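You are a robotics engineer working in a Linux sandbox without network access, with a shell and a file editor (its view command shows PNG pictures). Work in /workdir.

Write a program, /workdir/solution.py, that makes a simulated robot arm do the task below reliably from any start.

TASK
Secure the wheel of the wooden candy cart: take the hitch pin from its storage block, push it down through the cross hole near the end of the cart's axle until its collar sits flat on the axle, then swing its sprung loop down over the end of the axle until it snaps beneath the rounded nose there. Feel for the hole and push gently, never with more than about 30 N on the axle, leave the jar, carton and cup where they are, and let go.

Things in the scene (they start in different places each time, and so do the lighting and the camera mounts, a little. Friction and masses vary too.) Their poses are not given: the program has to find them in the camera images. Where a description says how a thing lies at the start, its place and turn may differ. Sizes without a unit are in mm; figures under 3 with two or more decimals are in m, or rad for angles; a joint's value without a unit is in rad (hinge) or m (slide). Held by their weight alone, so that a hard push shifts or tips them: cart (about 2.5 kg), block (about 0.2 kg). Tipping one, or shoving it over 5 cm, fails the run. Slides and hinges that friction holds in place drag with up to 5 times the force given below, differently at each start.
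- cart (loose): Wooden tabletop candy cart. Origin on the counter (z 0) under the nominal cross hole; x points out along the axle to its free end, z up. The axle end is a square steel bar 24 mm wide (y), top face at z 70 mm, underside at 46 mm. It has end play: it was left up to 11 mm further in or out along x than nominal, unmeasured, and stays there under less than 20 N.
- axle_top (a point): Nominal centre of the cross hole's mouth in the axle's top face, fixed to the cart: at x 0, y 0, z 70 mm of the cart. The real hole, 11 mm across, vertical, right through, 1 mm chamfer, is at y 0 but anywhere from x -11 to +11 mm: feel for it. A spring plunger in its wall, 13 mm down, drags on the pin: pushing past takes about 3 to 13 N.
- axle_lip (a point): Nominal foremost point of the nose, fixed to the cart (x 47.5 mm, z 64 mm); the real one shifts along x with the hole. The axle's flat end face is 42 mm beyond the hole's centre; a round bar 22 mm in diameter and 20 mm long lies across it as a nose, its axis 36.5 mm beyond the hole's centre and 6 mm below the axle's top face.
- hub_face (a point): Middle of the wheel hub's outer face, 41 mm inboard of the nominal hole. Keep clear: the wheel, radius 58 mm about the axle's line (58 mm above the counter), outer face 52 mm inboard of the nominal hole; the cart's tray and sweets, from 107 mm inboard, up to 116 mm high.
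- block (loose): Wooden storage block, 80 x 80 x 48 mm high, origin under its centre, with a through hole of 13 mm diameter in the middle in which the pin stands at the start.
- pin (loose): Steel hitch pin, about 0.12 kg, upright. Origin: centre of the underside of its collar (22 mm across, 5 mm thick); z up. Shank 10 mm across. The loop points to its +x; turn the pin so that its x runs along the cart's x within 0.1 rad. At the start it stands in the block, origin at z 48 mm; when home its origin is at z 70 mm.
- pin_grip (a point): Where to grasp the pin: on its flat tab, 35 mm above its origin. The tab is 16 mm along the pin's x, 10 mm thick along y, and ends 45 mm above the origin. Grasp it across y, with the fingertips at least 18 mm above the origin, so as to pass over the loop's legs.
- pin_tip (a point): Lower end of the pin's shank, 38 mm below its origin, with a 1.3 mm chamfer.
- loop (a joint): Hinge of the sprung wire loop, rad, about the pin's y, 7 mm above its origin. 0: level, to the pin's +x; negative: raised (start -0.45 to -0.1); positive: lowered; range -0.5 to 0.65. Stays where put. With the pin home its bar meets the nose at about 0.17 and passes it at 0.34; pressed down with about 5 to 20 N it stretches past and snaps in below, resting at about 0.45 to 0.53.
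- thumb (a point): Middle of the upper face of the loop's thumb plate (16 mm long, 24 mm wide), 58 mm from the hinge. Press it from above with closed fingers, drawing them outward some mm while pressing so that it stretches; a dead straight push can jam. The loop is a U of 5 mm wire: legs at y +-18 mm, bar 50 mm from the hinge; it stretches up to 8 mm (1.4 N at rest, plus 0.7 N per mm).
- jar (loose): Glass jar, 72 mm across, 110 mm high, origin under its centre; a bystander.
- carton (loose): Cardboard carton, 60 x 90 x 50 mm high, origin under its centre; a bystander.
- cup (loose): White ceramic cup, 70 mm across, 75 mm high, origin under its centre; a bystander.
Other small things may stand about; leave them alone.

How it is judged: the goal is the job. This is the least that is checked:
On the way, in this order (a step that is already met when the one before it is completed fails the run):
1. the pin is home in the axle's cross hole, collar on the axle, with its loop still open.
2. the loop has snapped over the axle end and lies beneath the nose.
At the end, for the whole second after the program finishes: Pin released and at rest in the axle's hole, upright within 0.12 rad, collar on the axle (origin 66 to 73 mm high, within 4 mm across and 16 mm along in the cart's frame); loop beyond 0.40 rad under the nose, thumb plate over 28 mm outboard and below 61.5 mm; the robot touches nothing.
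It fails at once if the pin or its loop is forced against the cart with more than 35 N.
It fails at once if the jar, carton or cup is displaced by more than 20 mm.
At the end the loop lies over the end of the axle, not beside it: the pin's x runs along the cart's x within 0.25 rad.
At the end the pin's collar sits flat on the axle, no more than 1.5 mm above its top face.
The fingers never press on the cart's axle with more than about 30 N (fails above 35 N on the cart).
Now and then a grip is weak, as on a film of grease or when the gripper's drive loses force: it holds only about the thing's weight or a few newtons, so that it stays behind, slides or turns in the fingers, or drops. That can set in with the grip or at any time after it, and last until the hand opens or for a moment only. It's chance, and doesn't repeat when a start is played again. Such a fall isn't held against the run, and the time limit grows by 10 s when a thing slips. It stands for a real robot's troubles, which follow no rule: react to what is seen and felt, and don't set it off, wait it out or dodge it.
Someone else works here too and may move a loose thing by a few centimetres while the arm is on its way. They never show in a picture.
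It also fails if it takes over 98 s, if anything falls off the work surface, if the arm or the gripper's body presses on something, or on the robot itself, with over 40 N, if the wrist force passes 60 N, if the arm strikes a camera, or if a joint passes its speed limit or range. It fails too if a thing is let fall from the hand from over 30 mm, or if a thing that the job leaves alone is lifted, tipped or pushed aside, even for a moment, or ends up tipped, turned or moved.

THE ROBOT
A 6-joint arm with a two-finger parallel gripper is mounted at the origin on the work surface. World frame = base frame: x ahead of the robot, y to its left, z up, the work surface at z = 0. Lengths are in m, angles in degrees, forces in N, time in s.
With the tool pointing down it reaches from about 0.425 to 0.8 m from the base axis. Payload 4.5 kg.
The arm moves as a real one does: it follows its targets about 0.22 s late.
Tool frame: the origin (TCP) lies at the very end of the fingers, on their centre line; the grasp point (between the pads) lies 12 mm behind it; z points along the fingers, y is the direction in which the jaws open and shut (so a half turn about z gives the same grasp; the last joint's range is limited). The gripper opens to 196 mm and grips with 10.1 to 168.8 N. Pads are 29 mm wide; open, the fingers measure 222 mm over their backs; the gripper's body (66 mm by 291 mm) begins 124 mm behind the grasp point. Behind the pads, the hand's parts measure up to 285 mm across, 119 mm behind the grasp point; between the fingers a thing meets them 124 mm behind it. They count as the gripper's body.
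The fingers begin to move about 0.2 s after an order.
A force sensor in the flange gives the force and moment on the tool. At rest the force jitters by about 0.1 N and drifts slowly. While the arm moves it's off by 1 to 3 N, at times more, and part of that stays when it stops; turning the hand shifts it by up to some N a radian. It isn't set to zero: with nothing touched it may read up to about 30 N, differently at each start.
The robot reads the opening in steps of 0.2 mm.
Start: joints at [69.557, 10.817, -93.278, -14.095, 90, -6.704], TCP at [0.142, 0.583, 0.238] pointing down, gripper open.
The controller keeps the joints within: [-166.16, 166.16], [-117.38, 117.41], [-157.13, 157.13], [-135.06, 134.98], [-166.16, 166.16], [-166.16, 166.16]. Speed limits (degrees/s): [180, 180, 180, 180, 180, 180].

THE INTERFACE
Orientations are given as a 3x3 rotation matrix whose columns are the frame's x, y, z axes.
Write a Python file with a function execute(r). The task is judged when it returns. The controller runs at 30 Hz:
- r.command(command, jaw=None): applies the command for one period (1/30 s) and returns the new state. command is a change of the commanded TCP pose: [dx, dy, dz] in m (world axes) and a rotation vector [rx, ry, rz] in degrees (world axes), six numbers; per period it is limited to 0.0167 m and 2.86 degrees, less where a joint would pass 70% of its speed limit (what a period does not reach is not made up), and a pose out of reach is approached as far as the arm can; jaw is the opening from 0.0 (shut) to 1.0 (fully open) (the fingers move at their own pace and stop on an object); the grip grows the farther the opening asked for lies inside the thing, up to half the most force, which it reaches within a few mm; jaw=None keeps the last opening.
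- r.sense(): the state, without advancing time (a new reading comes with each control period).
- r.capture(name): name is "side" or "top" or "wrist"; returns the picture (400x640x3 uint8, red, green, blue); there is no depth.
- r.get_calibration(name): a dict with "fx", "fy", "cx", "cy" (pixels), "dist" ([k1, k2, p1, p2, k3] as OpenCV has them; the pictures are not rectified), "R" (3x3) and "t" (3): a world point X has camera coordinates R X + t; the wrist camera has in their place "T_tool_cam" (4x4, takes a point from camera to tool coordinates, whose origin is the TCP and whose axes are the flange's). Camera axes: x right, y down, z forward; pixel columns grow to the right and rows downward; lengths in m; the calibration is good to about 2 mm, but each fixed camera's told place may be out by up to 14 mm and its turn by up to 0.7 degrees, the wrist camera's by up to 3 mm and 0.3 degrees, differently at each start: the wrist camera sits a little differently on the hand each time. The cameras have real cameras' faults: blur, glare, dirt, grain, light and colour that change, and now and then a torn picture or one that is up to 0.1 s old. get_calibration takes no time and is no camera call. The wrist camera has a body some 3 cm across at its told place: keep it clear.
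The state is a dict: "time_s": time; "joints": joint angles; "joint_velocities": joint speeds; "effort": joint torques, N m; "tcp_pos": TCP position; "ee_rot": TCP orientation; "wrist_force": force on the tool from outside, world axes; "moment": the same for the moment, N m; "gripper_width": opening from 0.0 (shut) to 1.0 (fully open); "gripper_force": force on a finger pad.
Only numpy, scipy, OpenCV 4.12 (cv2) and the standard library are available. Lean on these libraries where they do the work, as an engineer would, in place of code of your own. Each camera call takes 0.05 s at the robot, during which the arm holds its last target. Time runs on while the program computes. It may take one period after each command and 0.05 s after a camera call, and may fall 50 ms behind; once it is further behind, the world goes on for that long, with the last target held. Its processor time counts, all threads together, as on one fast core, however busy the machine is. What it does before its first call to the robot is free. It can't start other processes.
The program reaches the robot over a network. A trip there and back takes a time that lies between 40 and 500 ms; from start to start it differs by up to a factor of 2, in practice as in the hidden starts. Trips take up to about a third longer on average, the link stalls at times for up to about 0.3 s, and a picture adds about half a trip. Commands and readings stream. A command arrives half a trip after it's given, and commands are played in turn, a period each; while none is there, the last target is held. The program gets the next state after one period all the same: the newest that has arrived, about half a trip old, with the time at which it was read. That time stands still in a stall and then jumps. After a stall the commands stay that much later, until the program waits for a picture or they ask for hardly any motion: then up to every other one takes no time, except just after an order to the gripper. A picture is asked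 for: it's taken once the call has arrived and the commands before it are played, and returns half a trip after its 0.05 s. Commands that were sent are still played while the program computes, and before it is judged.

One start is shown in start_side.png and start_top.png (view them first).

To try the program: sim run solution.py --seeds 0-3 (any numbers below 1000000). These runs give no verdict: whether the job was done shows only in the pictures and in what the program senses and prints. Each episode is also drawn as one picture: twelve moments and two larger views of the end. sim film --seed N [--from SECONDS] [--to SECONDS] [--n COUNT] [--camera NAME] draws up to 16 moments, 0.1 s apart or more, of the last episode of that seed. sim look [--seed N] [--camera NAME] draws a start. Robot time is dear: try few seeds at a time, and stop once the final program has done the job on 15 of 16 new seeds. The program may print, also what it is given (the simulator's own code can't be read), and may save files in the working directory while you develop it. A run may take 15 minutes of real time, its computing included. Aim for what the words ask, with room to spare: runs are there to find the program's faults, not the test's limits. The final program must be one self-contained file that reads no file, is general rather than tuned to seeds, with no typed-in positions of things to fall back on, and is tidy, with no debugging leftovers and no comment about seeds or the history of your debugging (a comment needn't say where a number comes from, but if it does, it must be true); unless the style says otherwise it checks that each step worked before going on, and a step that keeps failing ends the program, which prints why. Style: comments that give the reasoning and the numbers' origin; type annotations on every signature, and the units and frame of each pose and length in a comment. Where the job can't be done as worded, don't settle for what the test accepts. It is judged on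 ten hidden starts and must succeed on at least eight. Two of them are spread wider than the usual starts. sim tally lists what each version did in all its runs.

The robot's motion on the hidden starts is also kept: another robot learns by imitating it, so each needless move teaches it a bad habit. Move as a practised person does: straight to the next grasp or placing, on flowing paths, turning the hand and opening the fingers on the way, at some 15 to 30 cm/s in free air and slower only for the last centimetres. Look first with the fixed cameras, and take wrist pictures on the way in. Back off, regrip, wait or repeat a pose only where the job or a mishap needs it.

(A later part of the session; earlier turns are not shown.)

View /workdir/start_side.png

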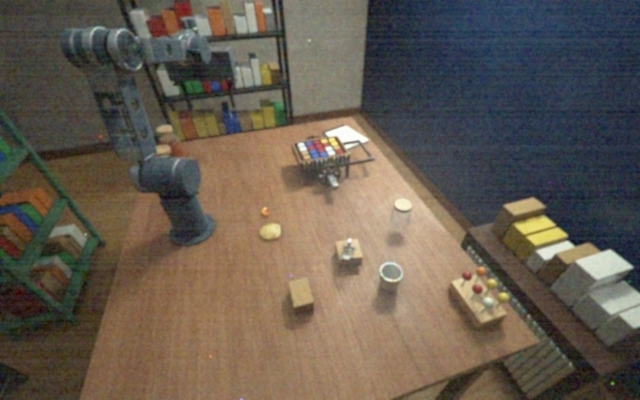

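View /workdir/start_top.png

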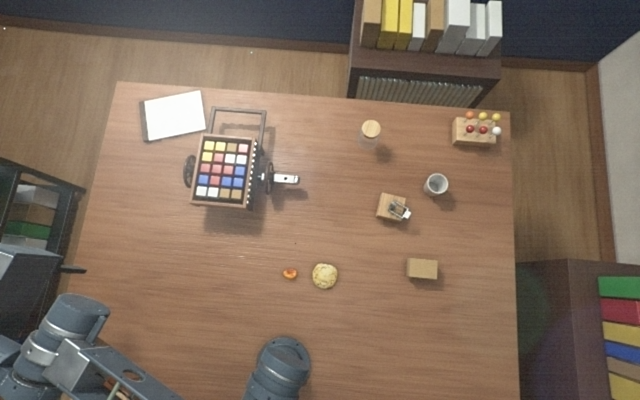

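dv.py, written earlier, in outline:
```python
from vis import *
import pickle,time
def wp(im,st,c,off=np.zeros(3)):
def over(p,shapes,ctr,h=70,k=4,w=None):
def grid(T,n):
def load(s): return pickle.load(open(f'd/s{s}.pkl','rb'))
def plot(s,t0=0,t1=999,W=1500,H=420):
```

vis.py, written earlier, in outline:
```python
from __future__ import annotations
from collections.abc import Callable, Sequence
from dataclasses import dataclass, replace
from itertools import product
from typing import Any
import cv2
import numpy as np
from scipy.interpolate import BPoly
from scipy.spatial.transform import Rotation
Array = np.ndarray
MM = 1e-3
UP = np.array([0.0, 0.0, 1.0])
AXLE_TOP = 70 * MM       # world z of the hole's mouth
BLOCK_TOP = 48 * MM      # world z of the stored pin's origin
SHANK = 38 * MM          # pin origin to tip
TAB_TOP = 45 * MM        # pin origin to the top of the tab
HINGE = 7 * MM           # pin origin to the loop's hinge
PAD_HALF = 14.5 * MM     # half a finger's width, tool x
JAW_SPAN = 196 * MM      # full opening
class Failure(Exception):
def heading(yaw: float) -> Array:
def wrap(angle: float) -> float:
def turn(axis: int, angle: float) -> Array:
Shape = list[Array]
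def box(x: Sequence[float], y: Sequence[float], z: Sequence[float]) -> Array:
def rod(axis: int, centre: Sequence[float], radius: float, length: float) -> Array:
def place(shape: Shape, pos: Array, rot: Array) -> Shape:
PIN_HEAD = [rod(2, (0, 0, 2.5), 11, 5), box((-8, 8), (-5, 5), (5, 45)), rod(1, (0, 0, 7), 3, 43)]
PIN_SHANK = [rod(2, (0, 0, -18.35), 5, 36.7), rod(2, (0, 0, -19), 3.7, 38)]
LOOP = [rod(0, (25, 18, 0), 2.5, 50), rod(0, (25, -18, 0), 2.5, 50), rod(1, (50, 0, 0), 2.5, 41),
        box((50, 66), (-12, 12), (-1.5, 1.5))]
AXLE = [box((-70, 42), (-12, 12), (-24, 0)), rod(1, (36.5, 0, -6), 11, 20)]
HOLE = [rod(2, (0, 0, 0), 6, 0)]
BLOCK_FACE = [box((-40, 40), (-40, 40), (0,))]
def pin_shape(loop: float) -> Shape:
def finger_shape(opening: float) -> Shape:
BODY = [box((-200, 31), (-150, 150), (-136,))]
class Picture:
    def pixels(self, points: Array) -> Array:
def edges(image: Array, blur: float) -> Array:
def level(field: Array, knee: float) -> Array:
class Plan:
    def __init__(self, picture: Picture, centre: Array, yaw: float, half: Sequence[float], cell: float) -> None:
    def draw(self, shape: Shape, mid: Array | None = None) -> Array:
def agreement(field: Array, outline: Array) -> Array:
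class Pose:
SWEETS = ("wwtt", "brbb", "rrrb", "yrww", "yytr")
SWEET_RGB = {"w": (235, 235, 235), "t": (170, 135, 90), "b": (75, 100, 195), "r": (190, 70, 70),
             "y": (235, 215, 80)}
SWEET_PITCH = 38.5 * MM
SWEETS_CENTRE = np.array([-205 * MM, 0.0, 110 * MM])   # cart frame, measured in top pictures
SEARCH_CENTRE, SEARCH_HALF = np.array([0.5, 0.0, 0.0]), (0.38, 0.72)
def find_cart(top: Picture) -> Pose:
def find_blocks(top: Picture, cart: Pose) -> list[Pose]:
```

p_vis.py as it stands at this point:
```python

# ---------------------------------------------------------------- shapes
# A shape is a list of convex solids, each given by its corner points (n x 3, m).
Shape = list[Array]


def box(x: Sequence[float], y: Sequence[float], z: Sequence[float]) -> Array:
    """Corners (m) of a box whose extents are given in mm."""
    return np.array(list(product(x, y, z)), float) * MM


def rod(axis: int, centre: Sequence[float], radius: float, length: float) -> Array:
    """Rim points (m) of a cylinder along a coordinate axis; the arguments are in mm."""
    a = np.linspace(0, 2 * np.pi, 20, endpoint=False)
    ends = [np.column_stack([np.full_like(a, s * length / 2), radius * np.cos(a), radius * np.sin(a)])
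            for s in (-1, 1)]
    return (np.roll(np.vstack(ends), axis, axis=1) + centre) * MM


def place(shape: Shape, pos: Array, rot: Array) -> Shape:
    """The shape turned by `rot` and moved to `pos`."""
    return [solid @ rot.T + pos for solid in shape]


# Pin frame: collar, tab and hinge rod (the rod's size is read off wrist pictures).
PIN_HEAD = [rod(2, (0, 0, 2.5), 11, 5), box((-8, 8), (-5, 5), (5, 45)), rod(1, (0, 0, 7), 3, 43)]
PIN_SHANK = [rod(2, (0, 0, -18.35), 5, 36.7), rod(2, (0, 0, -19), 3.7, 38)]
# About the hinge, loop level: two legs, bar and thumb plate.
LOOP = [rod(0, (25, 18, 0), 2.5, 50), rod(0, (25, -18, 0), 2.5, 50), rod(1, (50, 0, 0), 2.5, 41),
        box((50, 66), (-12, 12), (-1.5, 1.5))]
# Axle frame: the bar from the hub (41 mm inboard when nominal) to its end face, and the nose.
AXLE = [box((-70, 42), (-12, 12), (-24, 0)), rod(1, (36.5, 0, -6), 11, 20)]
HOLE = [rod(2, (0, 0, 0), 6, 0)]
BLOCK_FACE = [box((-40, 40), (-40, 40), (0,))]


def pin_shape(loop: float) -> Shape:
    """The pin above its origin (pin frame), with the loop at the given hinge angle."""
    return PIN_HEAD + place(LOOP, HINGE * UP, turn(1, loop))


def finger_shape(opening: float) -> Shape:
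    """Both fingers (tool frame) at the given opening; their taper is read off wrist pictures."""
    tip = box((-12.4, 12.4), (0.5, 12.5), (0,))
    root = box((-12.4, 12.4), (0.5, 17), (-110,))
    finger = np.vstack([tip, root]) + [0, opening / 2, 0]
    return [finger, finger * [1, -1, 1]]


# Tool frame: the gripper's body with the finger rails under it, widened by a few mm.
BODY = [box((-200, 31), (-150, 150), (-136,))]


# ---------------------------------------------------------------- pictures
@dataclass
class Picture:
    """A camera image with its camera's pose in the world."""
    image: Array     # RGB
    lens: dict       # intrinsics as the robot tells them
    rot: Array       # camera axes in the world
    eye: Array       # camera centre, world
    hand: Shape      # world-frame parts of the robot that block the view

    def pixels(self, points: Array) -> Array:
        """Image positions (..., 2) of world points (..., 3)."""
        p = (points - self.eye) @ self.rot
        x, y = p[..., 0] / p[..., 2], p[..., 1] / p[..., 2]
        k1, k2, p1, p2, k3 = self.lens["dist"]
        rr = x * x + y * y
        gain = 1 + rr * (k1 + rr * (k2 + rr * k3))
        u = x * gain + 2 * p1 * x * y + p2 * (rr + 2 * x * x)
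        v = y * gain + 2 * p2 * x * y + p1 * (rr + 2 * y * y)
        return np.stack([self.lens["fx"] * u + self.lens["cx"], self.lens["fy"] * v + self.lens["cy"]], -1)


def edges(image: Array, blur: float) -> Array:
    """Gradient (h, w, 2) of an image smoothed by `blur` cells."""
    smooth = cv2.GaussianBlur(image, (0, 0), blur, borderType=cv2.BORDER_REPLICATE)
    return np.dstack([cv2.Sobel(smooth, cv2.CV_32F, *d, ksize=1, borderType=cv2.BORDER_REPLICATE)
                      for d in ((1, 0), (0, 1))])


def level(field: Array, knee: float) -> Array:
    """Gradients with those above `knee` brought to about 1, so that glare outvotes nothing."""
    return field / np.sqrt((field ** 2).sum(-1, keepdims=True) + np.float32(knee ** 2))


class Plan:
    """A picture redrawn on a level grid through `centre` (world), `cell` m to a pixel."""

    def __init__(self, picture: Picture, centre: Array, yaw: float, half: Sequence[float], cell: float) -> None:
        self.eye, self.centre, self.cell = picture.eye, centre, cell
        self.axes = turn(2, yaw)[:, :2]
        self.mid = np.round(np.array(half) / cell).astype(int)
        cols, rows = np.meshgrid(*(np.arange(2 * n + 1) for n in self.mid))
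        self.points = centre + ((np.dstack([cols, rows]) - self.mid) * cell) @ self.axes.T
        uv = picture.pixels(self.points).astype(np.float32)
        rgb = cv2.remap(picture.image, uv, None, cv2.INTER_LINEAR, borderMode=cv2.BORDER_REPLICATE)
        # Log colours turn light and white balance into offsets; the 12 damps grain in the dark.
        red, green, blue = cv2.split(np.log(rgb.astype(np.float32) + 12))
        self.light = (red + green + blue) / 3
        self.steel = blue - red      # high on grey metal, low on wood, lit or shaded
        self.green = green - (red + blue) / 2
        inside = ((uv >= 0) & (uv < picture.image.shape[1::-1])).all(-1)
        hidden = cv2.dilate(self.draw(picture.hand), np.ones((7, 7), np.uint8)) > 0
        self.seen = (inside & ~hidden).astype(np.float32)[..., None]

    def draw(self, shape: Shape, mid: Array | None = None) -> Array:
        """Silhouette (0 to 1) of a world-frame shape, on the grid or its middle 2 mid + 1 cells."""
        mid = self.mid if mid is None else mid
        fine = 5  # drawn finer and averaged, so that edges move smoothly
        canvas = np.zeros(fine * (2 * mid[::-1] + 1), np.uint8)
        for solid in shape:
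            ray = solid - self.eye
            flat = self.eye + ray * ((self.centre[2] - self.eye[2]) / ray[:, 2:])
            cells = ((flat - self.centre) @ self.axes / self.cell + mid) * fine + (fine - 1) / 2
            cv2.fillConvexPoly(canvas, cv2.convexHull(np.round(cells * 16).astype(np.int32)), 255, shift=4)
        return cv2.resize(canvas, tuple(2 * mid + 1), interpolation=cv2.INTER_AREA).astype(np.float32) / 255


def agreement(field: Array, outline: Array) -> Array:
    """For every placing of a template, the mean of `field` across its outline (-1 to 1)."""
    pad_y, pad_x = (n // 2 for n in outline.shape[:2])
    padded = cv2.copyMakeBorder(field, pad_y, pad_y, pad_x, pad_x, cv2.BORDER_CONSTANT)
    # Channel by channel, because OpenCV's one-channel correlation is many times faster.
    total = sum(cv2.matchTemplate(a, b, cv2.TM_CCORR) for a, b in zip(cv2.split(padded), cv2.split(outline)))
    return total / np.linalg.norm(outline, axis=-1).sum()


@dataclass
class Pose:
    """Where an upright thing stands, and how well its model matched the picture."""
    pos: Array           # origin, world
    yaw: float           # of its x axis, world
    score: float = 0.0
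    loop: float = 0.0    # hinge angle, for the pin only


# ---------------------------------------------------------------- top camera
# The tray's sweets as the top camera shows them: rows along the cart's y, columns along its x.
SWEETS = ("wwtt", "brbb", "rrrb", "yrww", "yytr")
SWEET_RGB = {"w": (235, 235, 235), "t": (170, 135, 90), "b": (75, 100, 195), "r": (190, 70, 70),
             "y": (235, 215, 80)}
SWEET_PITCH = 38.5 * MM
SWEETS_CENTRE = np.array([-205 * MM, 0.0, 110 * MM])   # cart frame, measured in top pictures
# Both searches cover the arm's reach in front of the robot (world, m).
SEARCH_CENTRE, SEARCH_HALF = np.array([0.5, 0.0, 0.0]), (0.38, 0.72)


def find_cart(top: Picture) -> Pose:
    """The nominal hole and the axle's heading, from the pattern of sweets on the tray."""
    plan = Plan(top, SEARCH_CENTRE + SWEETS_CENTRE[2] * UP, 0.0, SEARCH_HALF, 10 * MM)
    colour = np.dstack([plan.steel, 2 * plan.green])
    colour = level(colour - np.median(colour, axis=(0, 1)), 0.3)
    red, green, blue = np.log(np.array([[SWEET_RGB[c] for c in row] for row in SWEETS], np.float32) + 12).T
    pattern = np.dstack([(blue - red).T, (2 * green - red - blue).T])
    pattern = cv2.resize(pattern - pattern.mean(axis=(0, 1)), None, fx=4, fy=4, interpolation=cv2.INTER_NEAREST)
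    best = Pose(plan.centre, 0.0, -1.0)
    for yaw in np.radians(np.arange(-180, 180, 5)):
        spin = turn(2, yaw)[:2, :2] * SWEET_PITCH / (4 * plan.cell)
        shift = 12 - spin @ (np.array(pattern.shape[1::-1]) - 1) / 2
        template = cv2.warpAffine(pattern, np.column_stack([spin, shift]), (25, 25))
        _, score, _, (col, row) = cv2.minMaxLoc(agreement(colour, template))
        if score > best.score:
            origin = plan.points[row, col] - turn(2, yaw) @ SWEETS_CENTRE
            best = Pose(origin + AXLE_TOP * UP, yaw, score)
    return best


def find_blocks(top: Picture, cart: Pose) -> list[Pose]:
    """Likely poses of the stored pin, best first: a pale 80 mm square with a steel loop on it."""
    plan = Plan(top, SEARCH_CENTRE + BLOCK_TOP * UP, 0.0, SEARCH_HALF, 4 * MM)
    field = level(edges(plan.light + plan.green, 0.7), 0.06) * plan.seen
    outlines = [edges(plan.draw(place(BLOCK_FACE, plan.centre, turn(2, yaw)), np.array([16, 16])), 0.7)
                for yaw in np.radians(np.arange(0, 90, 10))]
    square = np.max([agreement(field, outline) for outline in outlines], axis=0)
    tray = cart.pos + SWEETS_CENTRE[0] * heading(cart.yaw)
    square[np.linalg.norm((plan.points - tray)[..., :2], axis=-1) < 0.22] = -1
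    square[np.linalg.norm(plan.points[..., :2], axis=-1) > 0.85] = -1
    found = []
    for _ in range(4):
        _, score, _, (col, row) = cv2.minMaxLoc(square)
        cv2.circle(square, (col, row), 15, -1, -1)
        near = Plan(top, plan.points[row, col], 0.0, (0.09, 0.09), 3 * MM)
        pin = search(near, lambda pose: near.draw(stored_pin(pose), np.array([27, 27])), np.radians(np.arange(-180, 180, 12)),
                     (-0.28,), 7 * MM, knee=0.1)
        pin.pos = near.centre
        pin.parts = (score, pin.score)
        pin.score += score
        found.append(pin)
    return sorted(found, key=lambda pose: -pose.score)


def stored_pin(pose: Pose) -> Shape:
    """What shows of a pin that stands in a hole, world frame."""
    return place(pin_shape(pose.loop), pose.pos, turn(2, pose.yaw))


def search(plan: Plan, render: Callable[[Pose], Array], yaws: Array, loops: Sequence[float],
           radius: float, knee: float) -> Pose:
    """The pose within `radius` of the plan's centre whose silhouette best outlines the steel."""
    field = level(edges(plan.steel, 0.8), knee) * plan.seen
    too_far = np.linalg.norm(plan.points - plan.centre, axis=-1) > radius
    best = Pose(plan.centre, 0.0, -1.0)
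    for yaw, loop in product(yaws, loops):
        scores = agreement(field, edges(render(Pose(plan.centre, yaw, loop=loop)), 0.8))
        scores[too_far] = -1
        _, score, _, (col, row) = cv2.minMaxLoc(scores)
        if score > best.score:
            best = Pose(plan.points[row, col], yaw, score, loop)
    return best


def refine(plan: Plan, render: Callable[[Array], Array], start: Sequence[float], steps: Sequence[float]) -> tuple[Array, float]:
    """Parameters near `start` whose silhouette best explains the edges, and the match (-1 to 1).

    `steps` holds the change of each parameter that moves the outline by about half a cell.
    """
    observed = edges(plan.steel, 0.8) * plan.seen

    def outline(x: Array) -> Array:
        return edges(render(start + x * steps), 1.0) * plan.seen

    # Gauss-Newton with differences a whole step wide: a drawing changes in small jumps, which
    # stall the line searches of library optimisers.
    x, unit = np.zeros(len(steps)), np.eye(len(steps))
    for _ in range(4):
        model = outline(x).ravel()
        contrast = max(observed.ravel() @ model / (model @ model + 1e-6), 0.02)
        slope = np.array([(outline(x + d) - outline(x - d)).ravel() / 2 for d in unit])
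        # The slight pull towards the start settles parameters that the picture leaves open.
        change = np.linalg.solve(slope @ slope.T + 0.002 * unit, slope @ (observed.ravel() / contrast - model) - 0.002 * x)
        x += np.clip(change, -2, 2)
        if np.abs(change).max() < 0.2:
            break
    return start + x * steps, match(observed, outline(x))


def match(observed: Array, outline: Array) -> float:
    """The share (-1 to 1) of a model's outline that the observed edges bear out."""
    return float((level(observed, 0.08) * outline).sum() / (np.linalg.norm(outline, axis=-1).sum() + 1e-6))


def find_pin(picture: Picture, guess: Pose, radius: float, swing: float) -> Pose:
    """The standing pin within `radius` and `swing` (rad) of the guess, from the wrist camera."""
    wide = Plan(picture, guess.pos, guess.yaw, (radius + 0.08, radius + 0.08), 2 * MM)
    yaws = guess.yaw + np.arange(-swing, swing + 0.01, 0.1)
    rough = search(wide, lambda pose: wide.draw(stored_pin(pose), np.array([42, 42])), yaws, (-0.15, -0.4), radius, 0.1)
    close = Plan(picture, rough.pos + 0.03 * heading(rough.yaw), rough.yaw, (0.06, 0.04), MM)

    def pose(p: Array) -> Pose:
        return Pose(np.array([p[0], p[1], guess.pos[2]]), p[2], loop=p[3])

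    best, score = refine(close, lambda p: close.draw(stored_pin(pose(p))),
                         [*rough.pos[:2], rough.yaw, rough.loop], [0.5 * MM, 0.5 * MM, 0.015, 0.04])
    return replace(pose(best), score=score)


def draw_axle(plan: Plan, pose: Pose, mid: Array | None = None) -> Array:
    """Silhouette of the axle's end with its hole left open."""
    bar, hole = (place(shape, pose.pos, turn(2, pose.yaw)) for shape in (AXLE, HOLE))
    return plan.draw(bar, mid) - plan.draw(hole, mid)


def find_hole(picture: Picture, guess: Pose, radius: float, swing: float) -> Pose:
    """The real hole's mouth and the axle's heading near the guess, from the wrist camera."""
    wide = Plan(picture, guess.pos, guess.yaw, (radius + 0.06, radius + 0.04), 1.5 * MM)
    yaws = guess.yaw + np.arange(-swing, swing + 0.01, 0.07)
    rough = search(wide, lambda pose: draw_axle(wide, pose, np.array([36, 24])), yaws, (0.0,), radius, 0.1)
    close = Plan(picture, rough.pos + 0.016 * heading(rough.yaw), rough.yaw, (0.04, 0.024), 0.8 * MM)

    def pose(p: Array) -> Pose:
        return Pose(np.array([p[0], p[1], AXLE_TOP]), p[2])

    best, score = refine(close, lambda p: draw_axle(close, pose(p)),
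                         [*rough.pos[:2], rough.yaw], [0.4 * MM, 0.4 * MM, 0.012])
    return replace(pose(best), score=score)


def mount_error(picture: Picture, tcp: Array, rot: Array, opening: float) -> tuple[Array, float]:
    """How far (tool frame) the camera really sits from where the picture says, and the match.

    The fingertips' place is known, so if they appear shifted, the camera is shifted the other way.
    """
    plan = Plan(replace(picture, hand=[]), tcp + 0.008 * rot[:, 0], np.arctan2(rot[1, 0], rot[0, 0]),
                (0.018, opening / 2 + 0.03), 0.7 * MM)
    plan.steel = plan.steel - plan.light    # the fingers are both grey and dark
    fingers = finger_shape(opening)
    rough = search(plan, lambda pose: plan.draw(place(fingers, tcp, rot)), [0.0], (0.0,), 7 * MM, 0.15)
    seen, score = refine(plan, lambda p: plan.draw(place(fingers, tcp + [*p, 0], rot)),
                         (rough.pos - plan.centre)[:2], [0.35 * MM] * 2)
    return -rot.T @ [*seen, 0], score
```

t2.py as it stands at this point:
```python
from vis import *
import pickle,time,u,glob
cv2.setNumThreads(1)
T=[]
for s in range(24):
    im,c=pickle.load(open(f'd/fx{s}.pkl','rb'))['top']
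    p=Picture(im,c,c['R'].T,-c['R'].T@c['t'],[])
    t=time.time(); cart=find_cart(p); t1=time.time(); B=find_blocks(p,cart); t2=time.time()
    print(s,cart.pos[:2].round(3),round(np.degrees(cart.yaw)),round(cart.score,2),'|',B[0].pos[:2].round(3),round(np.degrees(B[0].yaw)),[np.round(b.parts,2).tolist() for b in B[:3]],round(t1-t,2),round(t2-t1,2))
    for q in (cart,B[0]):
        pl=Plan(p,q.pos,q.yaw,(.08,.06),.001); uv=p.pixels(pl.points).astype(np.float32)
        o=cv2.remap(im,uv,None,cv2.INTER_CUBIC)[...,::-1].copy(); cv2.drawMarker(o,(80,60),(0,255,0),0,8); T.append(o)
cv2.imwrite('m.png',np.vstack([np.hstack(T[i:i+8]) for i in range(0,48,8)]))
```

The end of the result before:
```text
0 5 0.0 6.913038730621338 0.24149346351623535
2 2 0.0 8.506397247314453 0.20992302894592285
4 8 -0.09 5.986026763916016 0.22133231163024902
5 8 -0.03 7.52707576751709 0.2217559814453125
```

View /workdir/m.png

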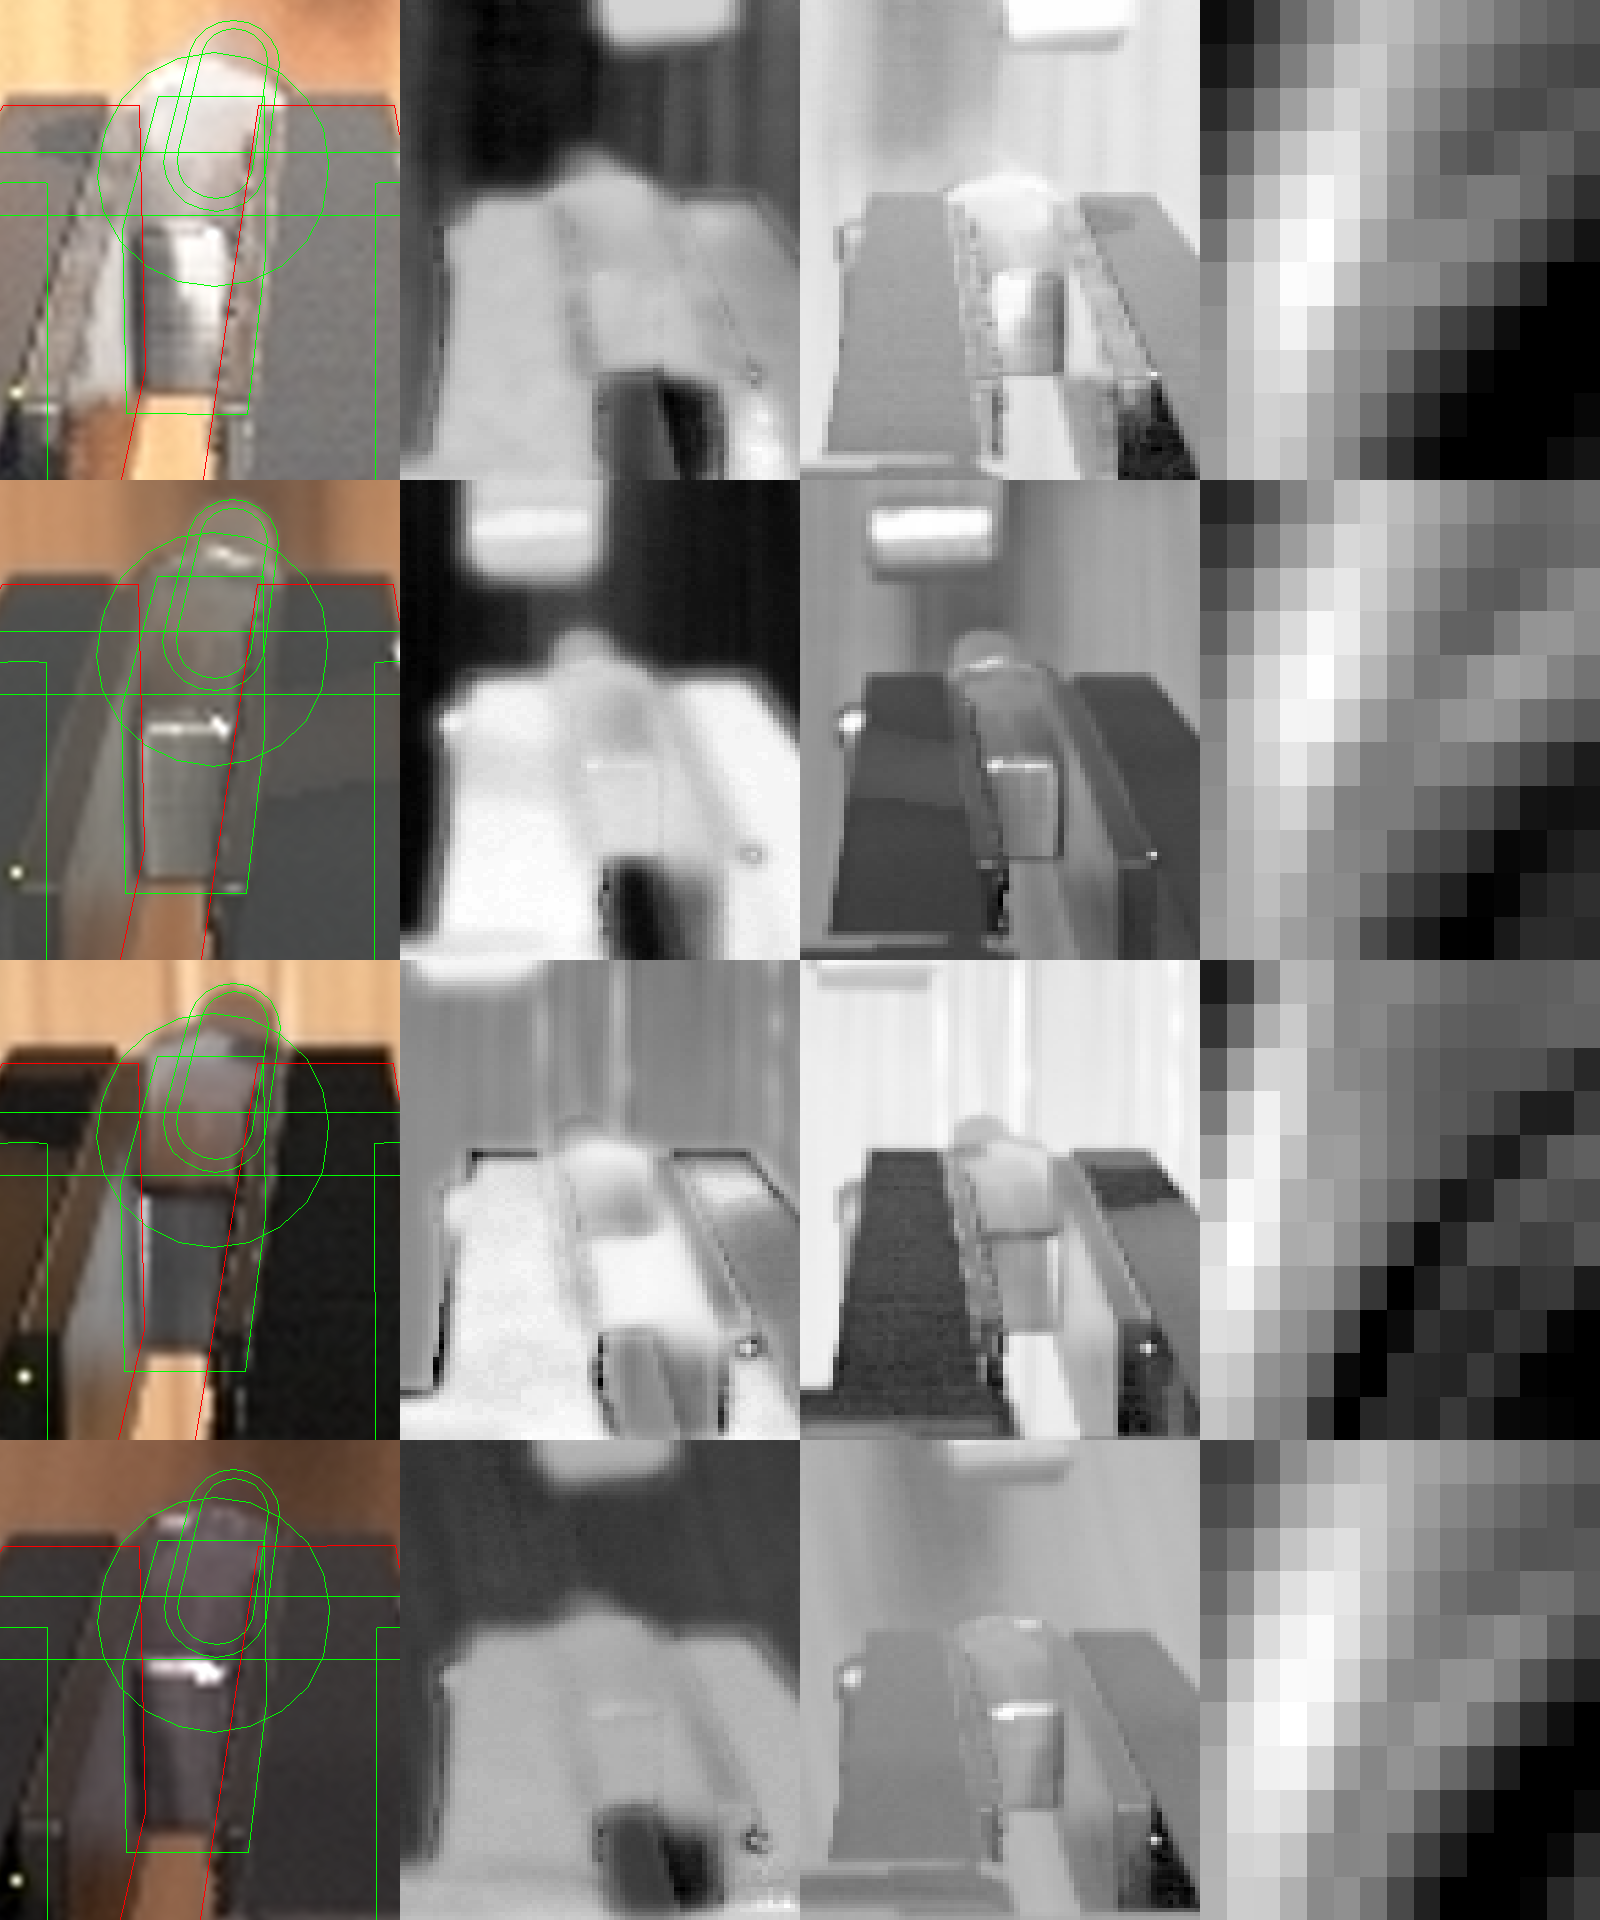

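```bash
cd /workdir; python3 - <<'E'
s=open('p_vis.py').read()
s=s.replace('''# Pin frame: collar, tab and hinge rod (the rod's size is read off wrist pictures).
PIN_HEAD = [rod(2, (0, 0, 2.5), 11, 5), box((-8, 8), (-5, 5), (5, 45)), rod(1, (0, 0, 7), 3, 43)]''',
'''# Pin frame: collar, tab and hinge rod. The rod and the tab's bevelled top are read off wrist pictures.
TAB = np.vstack([box((-8, 8), (-5, 5), (5, 39)), box((-6.6, 6.6), (-4, 4), (45,))])
PIN_HEAD = [rod(2, (0, 0, 2.5), 11, 5), TAB, rod(1, (0, 0, 7), 3, 42)]''')
a=s.index("def find_blocks"); s=s[:a]+'''def find_blocks(view: Picture, cart: Pose) -> list[Pose]:
    """Likely poses of the stored pin: a pale 80 mm square with a steel loop on it (score up to 2)."""
    plan = Plan(view, SEARCH_CENTRE + BLOCK_TOP * UP, 0.0, SEARCH_HALF, 4 * MM)
    field = level(edges(plan.light + plan.green, 0.7), 0.06) * plan.seen
    outlines = [edges(plan.draw(place(BLOCK_FACE, plan.centre, turn(2, yaw)), (16, 16)), 0.7)
                for yaw in np.radians(np.arange(0, 90, 10))]
    square = np.max([agreement(field, outline) for outline in outlines], axis=0)
    tray = cart.pos + SWEETS_CENTRE[0] * heading(cart.yaw)
    square[np.linalg.norm((plan.points - tray)[..., :2], axis=-1) < 0.22] = -1   # the cart itself
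    square[np.linalg.norm(plan.points[..., :2], axis=-1) > 0.85] = -1            # out of reach
    found = []
    for _ in range(3):
        _, score, _, (col, row) = cv2.minMaxLoc(square)
        cv2.circle(square, (col, row), 15, -1, -1)
        near = Plan(view, plan.points[row, col], 0.0, (0.09, 0.09), 3 * MM)
        pin = search(near, lambda pose: near.draw(standing_pin(pose), (27, 27)),
                     np.radians(np.arange(-180, 180, 12)), (-0.28,), 7 * MM)
        found.append(replace(pin, score=score + pin.score))
    return found


# ---------------------------------------------------------------- wrist camera
def find_pin(picture: Picture, guess: Pose, radius: float, swing: float) -> Pose:
    """The stored pin, within `radius` (m) and `swing` (rad) of the guess."""
    wide = Plan(picture, guess.pos, guess.yaw, (radius + 0.085, radius + 0.085), 2 * MM)
    rough = search(wide, lambda pose: wide.draw(standing_pin(pose), (40, 40)),
                   guess.yaw + np.arange(-swing, swing + 0.01, 0.1), (-0.28,), radius)
    close = Plan(picture, rough.pos + 0.03 * heading(rough.yaw), rough.yaw, (0.06, 0.04), MM)
    return refine_pose(close, lambda pose: close.draw(standing_pin(pose)), rough)


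def find_hole(picture: Picture, guess: Pose, radius: float, swing: float) -> Pose:
    """The real hole's mouth and the axle's heading, within `radius` and `swing` of the guess."""
    def render(plan: Plan, pose: Pose, mid: Sequence[int] | None = None) -> Array:
        bar, hole = (place(shape, pose.pos, turn(2, pose.yaw)) for shape in (AXLE, HOLE))
        return plan.draw(bar, mid) - plan.draw(hole, mid)

    wide = Plan(picture, guess.pos, guess.yaw, (radius + 0.06, radius + 0.04), 1.5 * MM)
    rough = search(wide, lambda pose: render(wide, pose, (36, 24)),
                   guess.yaw + np.arange(-swing, swing + 0.01, 0.07), (0.0,), radius)
    # The fine fit ends 24 mm inboard, short of the hub, whose distance varies with the end play.
    close = Plan(picture, rough.pos + 0.016 * heading(rough.yaw), rough.yaw, (0.04, 0.024), 0.8 * MM)
    return refine_pose(close, lambda pose: render(close, pose), rough)


def find_fitted_pin(picture: Picture, guess: Pose) -> Pose:
    """The pin in the axle, with its loop's angle; the score counts the pin's outline only."""
    def both(pose: Pose) -> Shape:
        return standing_pin(pose) + place(AXLE, pose.pos, turn(2, pose.yaw))

    wide = Plan(picture, guess.pos, guess.yaw, (0.125, 0.09), 2 * MM)
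    rough = search(wide, lambda pose: wide.draw(both(pose), (38, 22)),
                   guess.yaw + np.array([-0.1, 0.0, 0.1]), (-0.3, 0.1, 0.3, 0.5), 0.045)
    close = Plan(picture, rough.pos + 0.03 * heading(rough.yaw), rough.yaw, (0.05, 0.032), MM)
    pin = refine_pose(close, lambda pose: close.draw(both(pose)), rough)
    bare = cv2.dilate(close.draw(place(AXLE, pin.pos, turn(2, pin.yaw))), np.ones((3, 3), np.uint8)) == 0
    outline = edges(close.draw(both(pin)), 1.0) * bare[..., None] * close.seen
    return replace(pin, score=match(edges(close.steel, 0.8), outline))


def mount_error(picture: Picture, tcp: Array, rot: Array, opening: float) -> tuple[Array, float]:
    """How far (tool frame) the camera really sits from where the picture says, and the match.

    The fingertips' place is known, so if they appear shifted, the camera is shifted the other way.
    """
    plan = Plan(replace(picture, hand=[]), tcp + 0.008 * rot[:, 0], np.arctan2(rot[1, 0], rot[0, 0]),
                (0.018, opening / 2 + 0.03), 0.7 * MM)
    plan.steel = plan.steel - plan.light    # the fingers are dark as well as grey
    fingers = finger_shape(opening)
    rough = search(plan, lambda _: plan.draw(place(fingers, tcp, rot)), (0.0,), (0.0,), 6 * MM)
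    shift, score = refine(plan, lambda p: plan.draw(place(fingers, tcp + [*p, 0], rot)),
                          (rough.pos - plan.centre)[:2], (0.35 * MM, 0.35 * MM))
    return -rot.T @ [*shift, 0], score


@dataclass
class Grip:
    """The held pin's frame in the tool frame."""
    origin: Array
    rot: Array

    def slipped(self, slide: float, pitch: float) -> Grip:
        """After sliding `slide` m out of the fingers and swinging `pitch` rad, loop downwards."""
        pivot = np.array([self.origin[0], 0.0, -0.011])   # middle of the tab's overlap with the pads
        rot = self.rot @ turn(1, pitch)
        return Grip(pivot + rot @ (self.rot.T @ (self.origin - pivot) - slide * UP), rot)


def find_slip(picture: Picture, tcp: Array, rot: Array, grip: Grip) -> tuple[float, float]:
    """Slide (m) and pitch (rad) of the held pin since the grasp; zeros unless they clearly show.

    The tip and collar show ahead of the fingers, the top of the tab between them.
    """
    plan = Plan(picture, tcp + rot @ [0.008, 0.0, 0.02], np.arctan2(rot[1, 0], rot[0, 0]), (0.036, 0.014),
                0.7 * MM, margin=1)
    # The shank mirrors the wood around it, so edges in brightness count too, of either sign.
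    steel, light = (level(edges(channel, 0.8), 0.08) for channel in (plan.steel, plan.light))

    def evidence(slip: tuple[float, float]) -> float:
        held = grip.slipped(*slip)
        outline = edges(plan.draw(place(PIN_HEAD + PIN_SHANK, tcp + rot @ held.origin, rot @ held.rot)), 0.7) * plan.seen
        found = (steel * outline).sum() + np.abs((light * outline).sum(-1)).sum()
        return found - 0.7 * np.linalg.norm(outline, axis=-1).sum()   # an outline with no edge under it counts against

    slips = list(product(np.arange(-12, 19, 3) * MM, np.arange(-0.12, 0.31, 0.03)))
    scores = np.array([evidence(slip) for slip in slips])
    small = np.array([abs(slide) < 4 * MM and abs(pitch) < 0.04 for slide, pitch in slips])
    DBG.append((slips[scores.argmax()], scores.max(), scores[small].max(), scores.reshape(11, -1)))
    return slips[scores.argmax()] if scores.max() > scores[small].max() + 6 else (0.0, 0.0)
DBG=[]
'''
fit='''

def standing_pin(pose: Pose) -> Shape:
    """What shows of a pin that stands in a hole, world frame."""
    return place(pin_shape(pose.loop), pose.pos, turn(2, pose.yaw))


def search(plan: Plan, render: Callable[[Pose], Array], yaws: Sequence[float], loops: Sequence[float],
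           radius: float) -> Pose:
    """The pose within `radius` of the plan's centre whose silhouette best outlines the steel."""
    field = level(edges(plan.steel, 0.8), 0.1) * plan.seen
    too_far = np.linalg.norm(plan.points - plan.centre, axis=-1) > radius
    best = Pose(plan.centre, 0.0, -1.0)
    for yaw, loop in product(yaws, loops):
        scores = agreement(field, edges(render(Pose(plan.centre, yaw, loop=loop)), 0.8))
        scores[too_far] = -1
        _, score, _, (col, row) = cv2.minMaxLoc(scores)
        if score > best.score:
            best = Pose(plan.points[row, col], yaw, score, loop)
    return best


def match(observed: Array, outline: Array) -> float:
    """The share (-1 to 1) of a model's outline that the observed edges bear out."""
    return float((level(observed, 0.05) * outline).sum() / (np.linalg.norm(outline, axis=-1).sum() + 1e-6))


def refine(plan: Plan, render: Callable[[Array], Array], start: Sequence[float],
           steps: Sequence[float]) -> tuple[Array, float]:
    """Parameters near `start` whose silhouette best explains the steel's edges, and the match.

    `steps` holds the change of each parameter that moves the outline by about half a cell.
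    """
    observed = edges(plan.steel, 0.8) * plan.seen

    def outline(x: Array) -> Array:
        return edges(render(start + x * steps), 1.0) * plan.seen

    # Gauss-Newton with differences a whole step wide, because a drawing changes in small jumps.
    x, unit = np.zeros(len(steps)), np.eye(len(steps))
    for _ in range(5):
        model = outline(x).ravel()
        contrast = max(observed.ravel() @ model / (model @ model + 1e-6), 0.02)
        slope = np.array([(outline(x + d) - outline(x - d)).ravel() / 2 for d in unit])
        # The slight pull towards the start settles parameters that the picture leaves open.
        change = np.linalg.solve(slope @ slope.T + 0.002 * unit,
                                 slope @ (observed.ravel() / contrast - model) - 0.002 * x)
        x += np.clip(change, -2, 2)
        if np.abs(change).max() < 0.2:
            break
    return start + x * steps, match(observed, outline(x))


def refine_pose(plan: Plan, render: Callable[[Pose], Array], rough: Pose) -> Pose:
    """The rough pose, fitted in x, y, yaw and loop angle to a fraction of a cell."""
    def pose(p: Array) -> Pose:
        return Pose(np.array([p[0], p[1], rough.pos[2]]), p[2], loop=p[3])

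    best, score = refine(plan, lambda p: render(pose(p)), (*rough.pos[:2], rough.yaw, rough.loop),
                         (plan.cell / 2, plan.cell / 2, 0.015, 0.03))
    return replace(pose(best), score=score)


# ---------------------------------------------------------------- fixed cameras
'''
s=s.replace("\n\n# ---------------------------------------------------------------- top camera\n",fit)
s=s.replace("half: Sequence[float], cell: float) -> None:","half: Sequence[float], cell: float,\n                 margin: int = 3) -> None:").replace("np.ones((7, 7), np.uint8)) > 0","None, iterations=margin) > 0")
s=s.replace('''    """A picture redrawn on a level grid through `centre` (world), `cell` m to a pixel."""''','''    """A picture redrawn on a level grid through `centre` (world), `cell` m to a pixel.

    The grid reaches `half` m each way, along and across `yaw`. Cells within `margin` cells of
    the robot's hand count as unseen.
    """''')
s=s.replace("mid: Array | None = None) -> Array:\n        \"\"\"Sil","mid: Sequence[int] | None = None) -> Array:\n        \"\"\"Sil").replace("mid = self.mid if mid is None else mid","mid = self.mid if mid is None else np.array(mid)")
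s=s.replace("def find_cart(top:","def find_cart(view:").replace("Plan(top,","Plan(view,")
open('p_vis.py','w').write(s)
E
cat p_head.py p_vis.py p_arm.py > vis.py; cat > t9.py <<'E'
from dv import *
import vis
for s in range(24):
    d=pickle.load(open(f'd/fx{s}.pkl','rb')); o=[]
    for n in ('top','side'):
        im,c=d[n]; p=Picture(im,c,c['R'].T,-c['R'].T@c['t'],[]); t=time.time(); cart=find_cart(p); B=sorted(find_blocks(p,cart),key=lambda b:-b.score)
        o+=[cart.pos[:2].round(2),round(np.degrees(cart.yaw)),round(cart.score,2),B[0].pos[:2].round(2),round(np.degrees(B[0].yaw)),round(B[0].score,2),round(B[1].score,2),round(time.time()-t,2),'||']
    print(s,*o)
for s in (0,2,4,5):
    log,P=load(s); im,_,c,_=P[0]; top=Picture(im,c,c['R'].T,-c['R'].T@c['t'],[]); cart=find_cart(top); pin=max(find_blocks(top,cart),key=lambda b:b.score)
    st=P[1][1]; e,_=mount_error(wp(*P[1][:3]),st['tcp_pos'],st['ee_rot'],st['gripper_width']*.196)
    W=[wp(*p[:3],e) for p in P[1:]]
    p1=find_pin(W[0],pin,.055,.4); p2=find_pin(W[1],p1,.01,.1); h=find_hole(W[2],cart,.055,.21)
    off=P[2][1]['ee_rot'].T@(p2.pos-P[2][1]['tcp_pos']); off[1]=0
    t=time.time();sl=find_slip(W[2],P[3][1]['tcp_pos'],P[3][1]['ee_rot'],Grip(off,np.diag([-1.,1,-1])));t=time.time()-t
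    print(s,'off',off*1e3,'slip',sl,vis.DBG[-1][:3],t); print(vis.DBG[-1][3].round().astype(int)[1:10,:11])
    print(' pos',round(p1.score,2),round(p2.score,2),round(h.score,2),[(round(q.score,2),round(q.loop,2),(turn(2,h.yaw).T@(q.pos-h.pos)*1e3).round(1)[:2]) for q in (find_fitted_pin(W[4],h),find_fitted_pin(W[5],h))])
    print(' neg',find_pin(W[2],replace(h,pos=h.pos-.022*UP),.055,.4).score,find_pin(W[0],replace(p1,pos=p1.pos-.1*heading(p1.yaw)),.05,.4).score,find_hole(W[0],replace(p1,pos=p1.pos+.022*UP),.055,.21).score,find_hole(W[2],replace(h,pos=h.pos-.15*heading(h.yaw)),.055,.21).score,find_fitted_pin(W[2],h).score)
E
python3 t9.py
```

```text
0 [0.48 0.12] -90 0.66 [ 0.6  -0.14] -108 1.33 0.73 0.23 || [0.46 0.12] -90 0.61 [ 0.57 -0.14] -60 1.04 0.9 0.21 ||
1 [0.56 0.24] -55 0.69 [ 0.38 -0.18] -84 1.25 0.74 0.21 || [0.57 0.21] -55 0.61 [ 0.39 -0.22] -84 1.14 0.92 0.21 ||
2 [0.52 0.08] -90 0.61 [ 0.46 -0.1 ] -120 1.19 0.77 0.21 || [0.51 0.1 ] -90 0.42 [ 0.46 -0.09] -108 0.82 0.74 0.2 ||
3 [0.52 0.15] -70 0.69 [ 0.51 -0.27] -132 1.26 0.7 0.21 || [0.53 0.15] -70 0.64 [ 0.51 -0.25] -132 1.18 0.72 0.21 ||
4 [0.62 0.08] -90 0.75 [ 0.47 -0.29] -108 1.13 0.6 0.2 || [0.62 0.08] -90 0.69 [ 0.48 -0.3 ] -132 0.95 0.88 0.19 ||
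5 [0.57 0.04] -80 0.66 [ 0.49 -0.35] -132 1.25 0.74 0.19 || [0.56 0.06] -80 0.56 [ 0.49 -0.35] -84 0.92 0.85 0.2 ||
6 [0.52 0.15] -75 0.72 [ 0.56 -0.19] -84 1.33 0.67 0.2 || [0.54 0.18] -75 0.64 [ 0.57 -0.17] -72 1.19 0.97 0.2 ||
7 [0.45 0.05] -80 0.76 [ 0.49 -0.18] -96 1.2 0.71 0.2 || [0.42 0.07] -85 0.7 [ 0.49 -0.18] -72 0.98 0.86 0.2 ||
8 [0.44 0.03] -65 0.76 [ 0.58 -0.25] -96 1.25 0.72 0.21 || [0.45 0.02] -60 0.69 [ 0.59 -0.25] -96 0.87 0.75 0.21 ||
9 [0.63 0.06] -60 0.65 [ 0.66 -0.27] -108 1.27 0.75 0.32 || [0.6  0.07] -60 0.64 [ 0.63 -0.28] -96 1.22 0.81 0.21 ||
10 [ 0.54 -0.03] -85 0.72 [ 0.45 -0.17] -72 1.31 0.72 0.19 || [0.52 0.  ] -90 0.67 [ 0.45 -0.15] -72 1.15 0.88 0.22 ||
11 [ 0.42 -0.03] -90 0.54 [ 0.53 -0.26] -108 0.73 0.56 0.21 || [0.44 0.  ] -90 0.65 [ 0.55 -0.26] -132 1.09 0.95 0.2 ||
12 [0.57 0.06] -85 0.7 [ 0.42 -0.17] -96 1.23 0.77 0.21 || [0.58 0.07] -80 0.65 [ 0.28 -0.14] -72 0.88 0.85 0.22 ||
13 [0.6  0.19] -85 0.67 [ 0.58 -0.26] -120 1.36 0.67 0.22 || [0.58 0.19] -85 0.56 [ 0.56 -0.26] -108 1.19 0.83 0.22 ||
14 [0.53 0.14] -60 0.71 [ 0.42 -0.1 ] -84 1.2 0.61 0.22 || [0.55 0.12] -55 0.65 [ 0.41 -0.12] -60 0.85 0.81 0.21 ||
15 [0.6  0.01] -90 0.76 [ 0.46 -0.18] -84 1.18 0.57 0.21 || [0.6  0.01] -90 0.59 [ 0.46 -0.19] -84 1.07 0.81 0.21 ||
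16 [ 0.62 -0.02] -75 0.74 [ 0.41 -0.23] -48 1.05 0.64 0.2 || [ 0.63 -0.01] -75 0.68 [ 0.61 -0.37] -96 0.8 0.78 0.2 ||
17 [ 0.59 -0.01] -75 0.75 [ 0.54 -0.26] -60 1.32 0.68 0.2 || [ 0.59 -0.02] -75 0.68 [ 0.55 -0.27] -60 1.28 0.81 0.21 ||
18 [0.61 0.08] -90 0.7 [ 0.6  -0.19] -72 1.26 0.64 0.21 || [0.61 0.12] -90 0.63 [ 0.6  -0.18] -72 0.95 0.83 0.2 ||
19 [0.45 0.21] -90 0.73 [ 0.54 -0.18] -108 1.13 0.7 0.2 || [0.44 0.21] -90 0.61 [ 0.53 -0.18] -96 0.94 0.83 0.2 ||
20 [0.56 0.12] -70 0.78 [ 0.47 -0.34] -72 1.26 0.66 0.2 || [0.56 0.12] -70 0.66 [ 0.47 -0.32] -60 1.23 0.83 0.2 ||
21 [0.51 0.16] -90 0.72 [ 0.53 -0.24] -96 1.26 0.58 0.2 || [0.48 0.14] -90 0.67 [ 0.5  -0.26] -132 1.06 0.71 0.2 ||
22 [ 0.51 -0.05] -65 0.72 [ 0.58 -0.16] -96 1.38 0.77 0.2 || [ 0.5  -0.02] -65 0.74 [ 0.58 -0.14] -96 1.16 0.82 0.2 ||
23 [0.55 0.01] -90 0.74 [ 0.56 -0.14] -96 1.22 0.65 0.2 || [0.53 0.02] -90 0.66 [ 0.55 -0.13] -96 1.04 0.84 0.2 ||
0 off [-0.0926  0.     23.6388] slip (0.0, 0.0) ((np.float64(0.0), np.float64(0.0)), np.float32(46.376038), np.float32(46.376038)) 0.11376214027404785
[[-14 -15  -5   6   8  23  33  27  16   7  -3]
 [ -5  -4   9  12  14  25  26  13   4  -7 -18]
 [  1   9  24  25  31  37  23   1 -14 -28 -43]
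 [  1  17  32  36  46  44  21   2 -14 -31 -43]
 [ -1  19  30  38  46  34  11  -6 -20 -24 -25]
 [  0  21  27  35  35  15  -8 -24 -26 -33 -43]
 [  3  22  26  30  23  -3 -24 -28 -37 -52 -59]
 [  7  23  24  26  11 -18 -25 -35 -53 -62 -66]
 [ 12  24  23  22  -2 -19 -29 -48 -61 -64 -75]]
 pos 0.8 0.82 0.89 [(0.94, np.float64(-0.2), array([1.4, 0.7])), (0.88, np.float64(0.5), array([1.8, 0.7]))]
 neg 0.2564818859100342 0.12325862050056458 0.6583833694458008 0.3852185904979706 0.10009760409593582
2 off [-0.2538  0.     23.5462] slip (0.0, 0.0) ((np.float64(0.0), np.float64(0.0)), np.float32(62.08138), np.float32(62.08138)) 0.11454892158508301
[[ -9  -5   2  16  24  46  47  27  15   2 -10]
 [ -1   8  17  24  35  49  31  14   3 -12 -23]
 [  4  15  31  37  54  54  24   4 -13 -28 -37]
 [  7  19  35  43  62  46  19   2 -15 -27 -27]
 [  5  19  32  46  56  26   7 -11 -25 -22  -6]
 [  1  16  24  40  35   3 -15 -31 -30 -17 -18]
 [  2  17  21  37  14 -14 -31 -32 -29 -31 -37]
 [  5  17  22  31  -1 -23 -28 -31 -37 -40 -43]
 [ 10  17  24  23 -13 -21 -26 -43 -44 -44 -52]]
 pos 0.57 0.89 0.86 [(0.76, np.float64(-0.01), array([ 1.6, -0.1])), (0.87, np.float64(0.52), array([ 1.3, -0.1]))]
 neg 0.21379394829273224 0.2383333444595337 0.42010149359703064 0.277035653591156 -0.03130031004548073
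4 off [ 0.3339  0.     23.6291] slip (0.0, 0.0) ((np.float64(0.0), np.float64(-0.03)), np.float32(41.784863), np.float32(41.784863)) 0.11564254760742188
[[ -4   0  14  21  21  13   9   3  -5 -14 -21]
 [  4  14  29  29  25  13  -2 -14 -24 -32 -34]
 [ 10  26  39  41  29  14  -5 -19 -31 -40 -45]
 [ 15  33  41  42  27   9  -6 -19 -29 -36 -43]
 [ 17  36  39  33  18  -1 -16 -26 -35 -43 -49]
 [ 20  33  34  20   2 -16 -30 -40 -52 -57 -54]
 [ 21  27  25   6 -15 -32 -44 -60 -66 -63 -70]
 [ 22  24  18  -2 -24 -39 -55 -65 -62 -73 -78]
 [ 23  22  11  -9 -29 -47 -61 -60 -72 -78 -68]]
 pos 0.87 0.82 0.9 [(0.91, np.float64(-0.13), array([0.7, 0. ])), (0.86, np.float64(0.52), array([ 1. , -0.1]))]
 neg 0.2700723707675934 0.13452577590942383 0.4492872655391693 0.3615885376930237 0.136585533618927
5 off [-0.1277  0.     23.65  ] slip (0.0, 0.0) ((np.float64(0.0), np.float64(0.0)), np.float32(39.28063), np.float32(39.28063)) 0.11252450942993164
[[ -8  -9   0  18  13  13  20  13   5  -5 -16]
 [  0   1  14  24  16  20  14  -1 -12 -22 -26]
 [  4  11  29  31  29  28   9  -7 -20 -33 -43]
 [  6  17  37  36  39  30   9  -6 -22 -32 -47]
 [  6  22  39  36  37  19   2 -13 -26 -34 -36]
 [  6  25  36  32  27   4 -11 -28 -35 -35 -42]
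 [  5  25  27  23   9 -13 -31 -41 -40 -51 -67]
 [  8  25  19  14  -7 -28 -43 -39 -51 -68 -78]
 [ 12  25  15   8 -17 -33 -37 -43 -63 -75 -81]]
 pos 0.9 0.87 0.87 [(0.93, np.float64(-0.32), array([ 0.9, -0.2])), (0.87, np.float64(0.51), array([ 2. , -0.3]))]
 neg 0.21393565833568573 0.12776470184326172 0.5251410007476807 0.3704366087913513 0.20681405067443848
```

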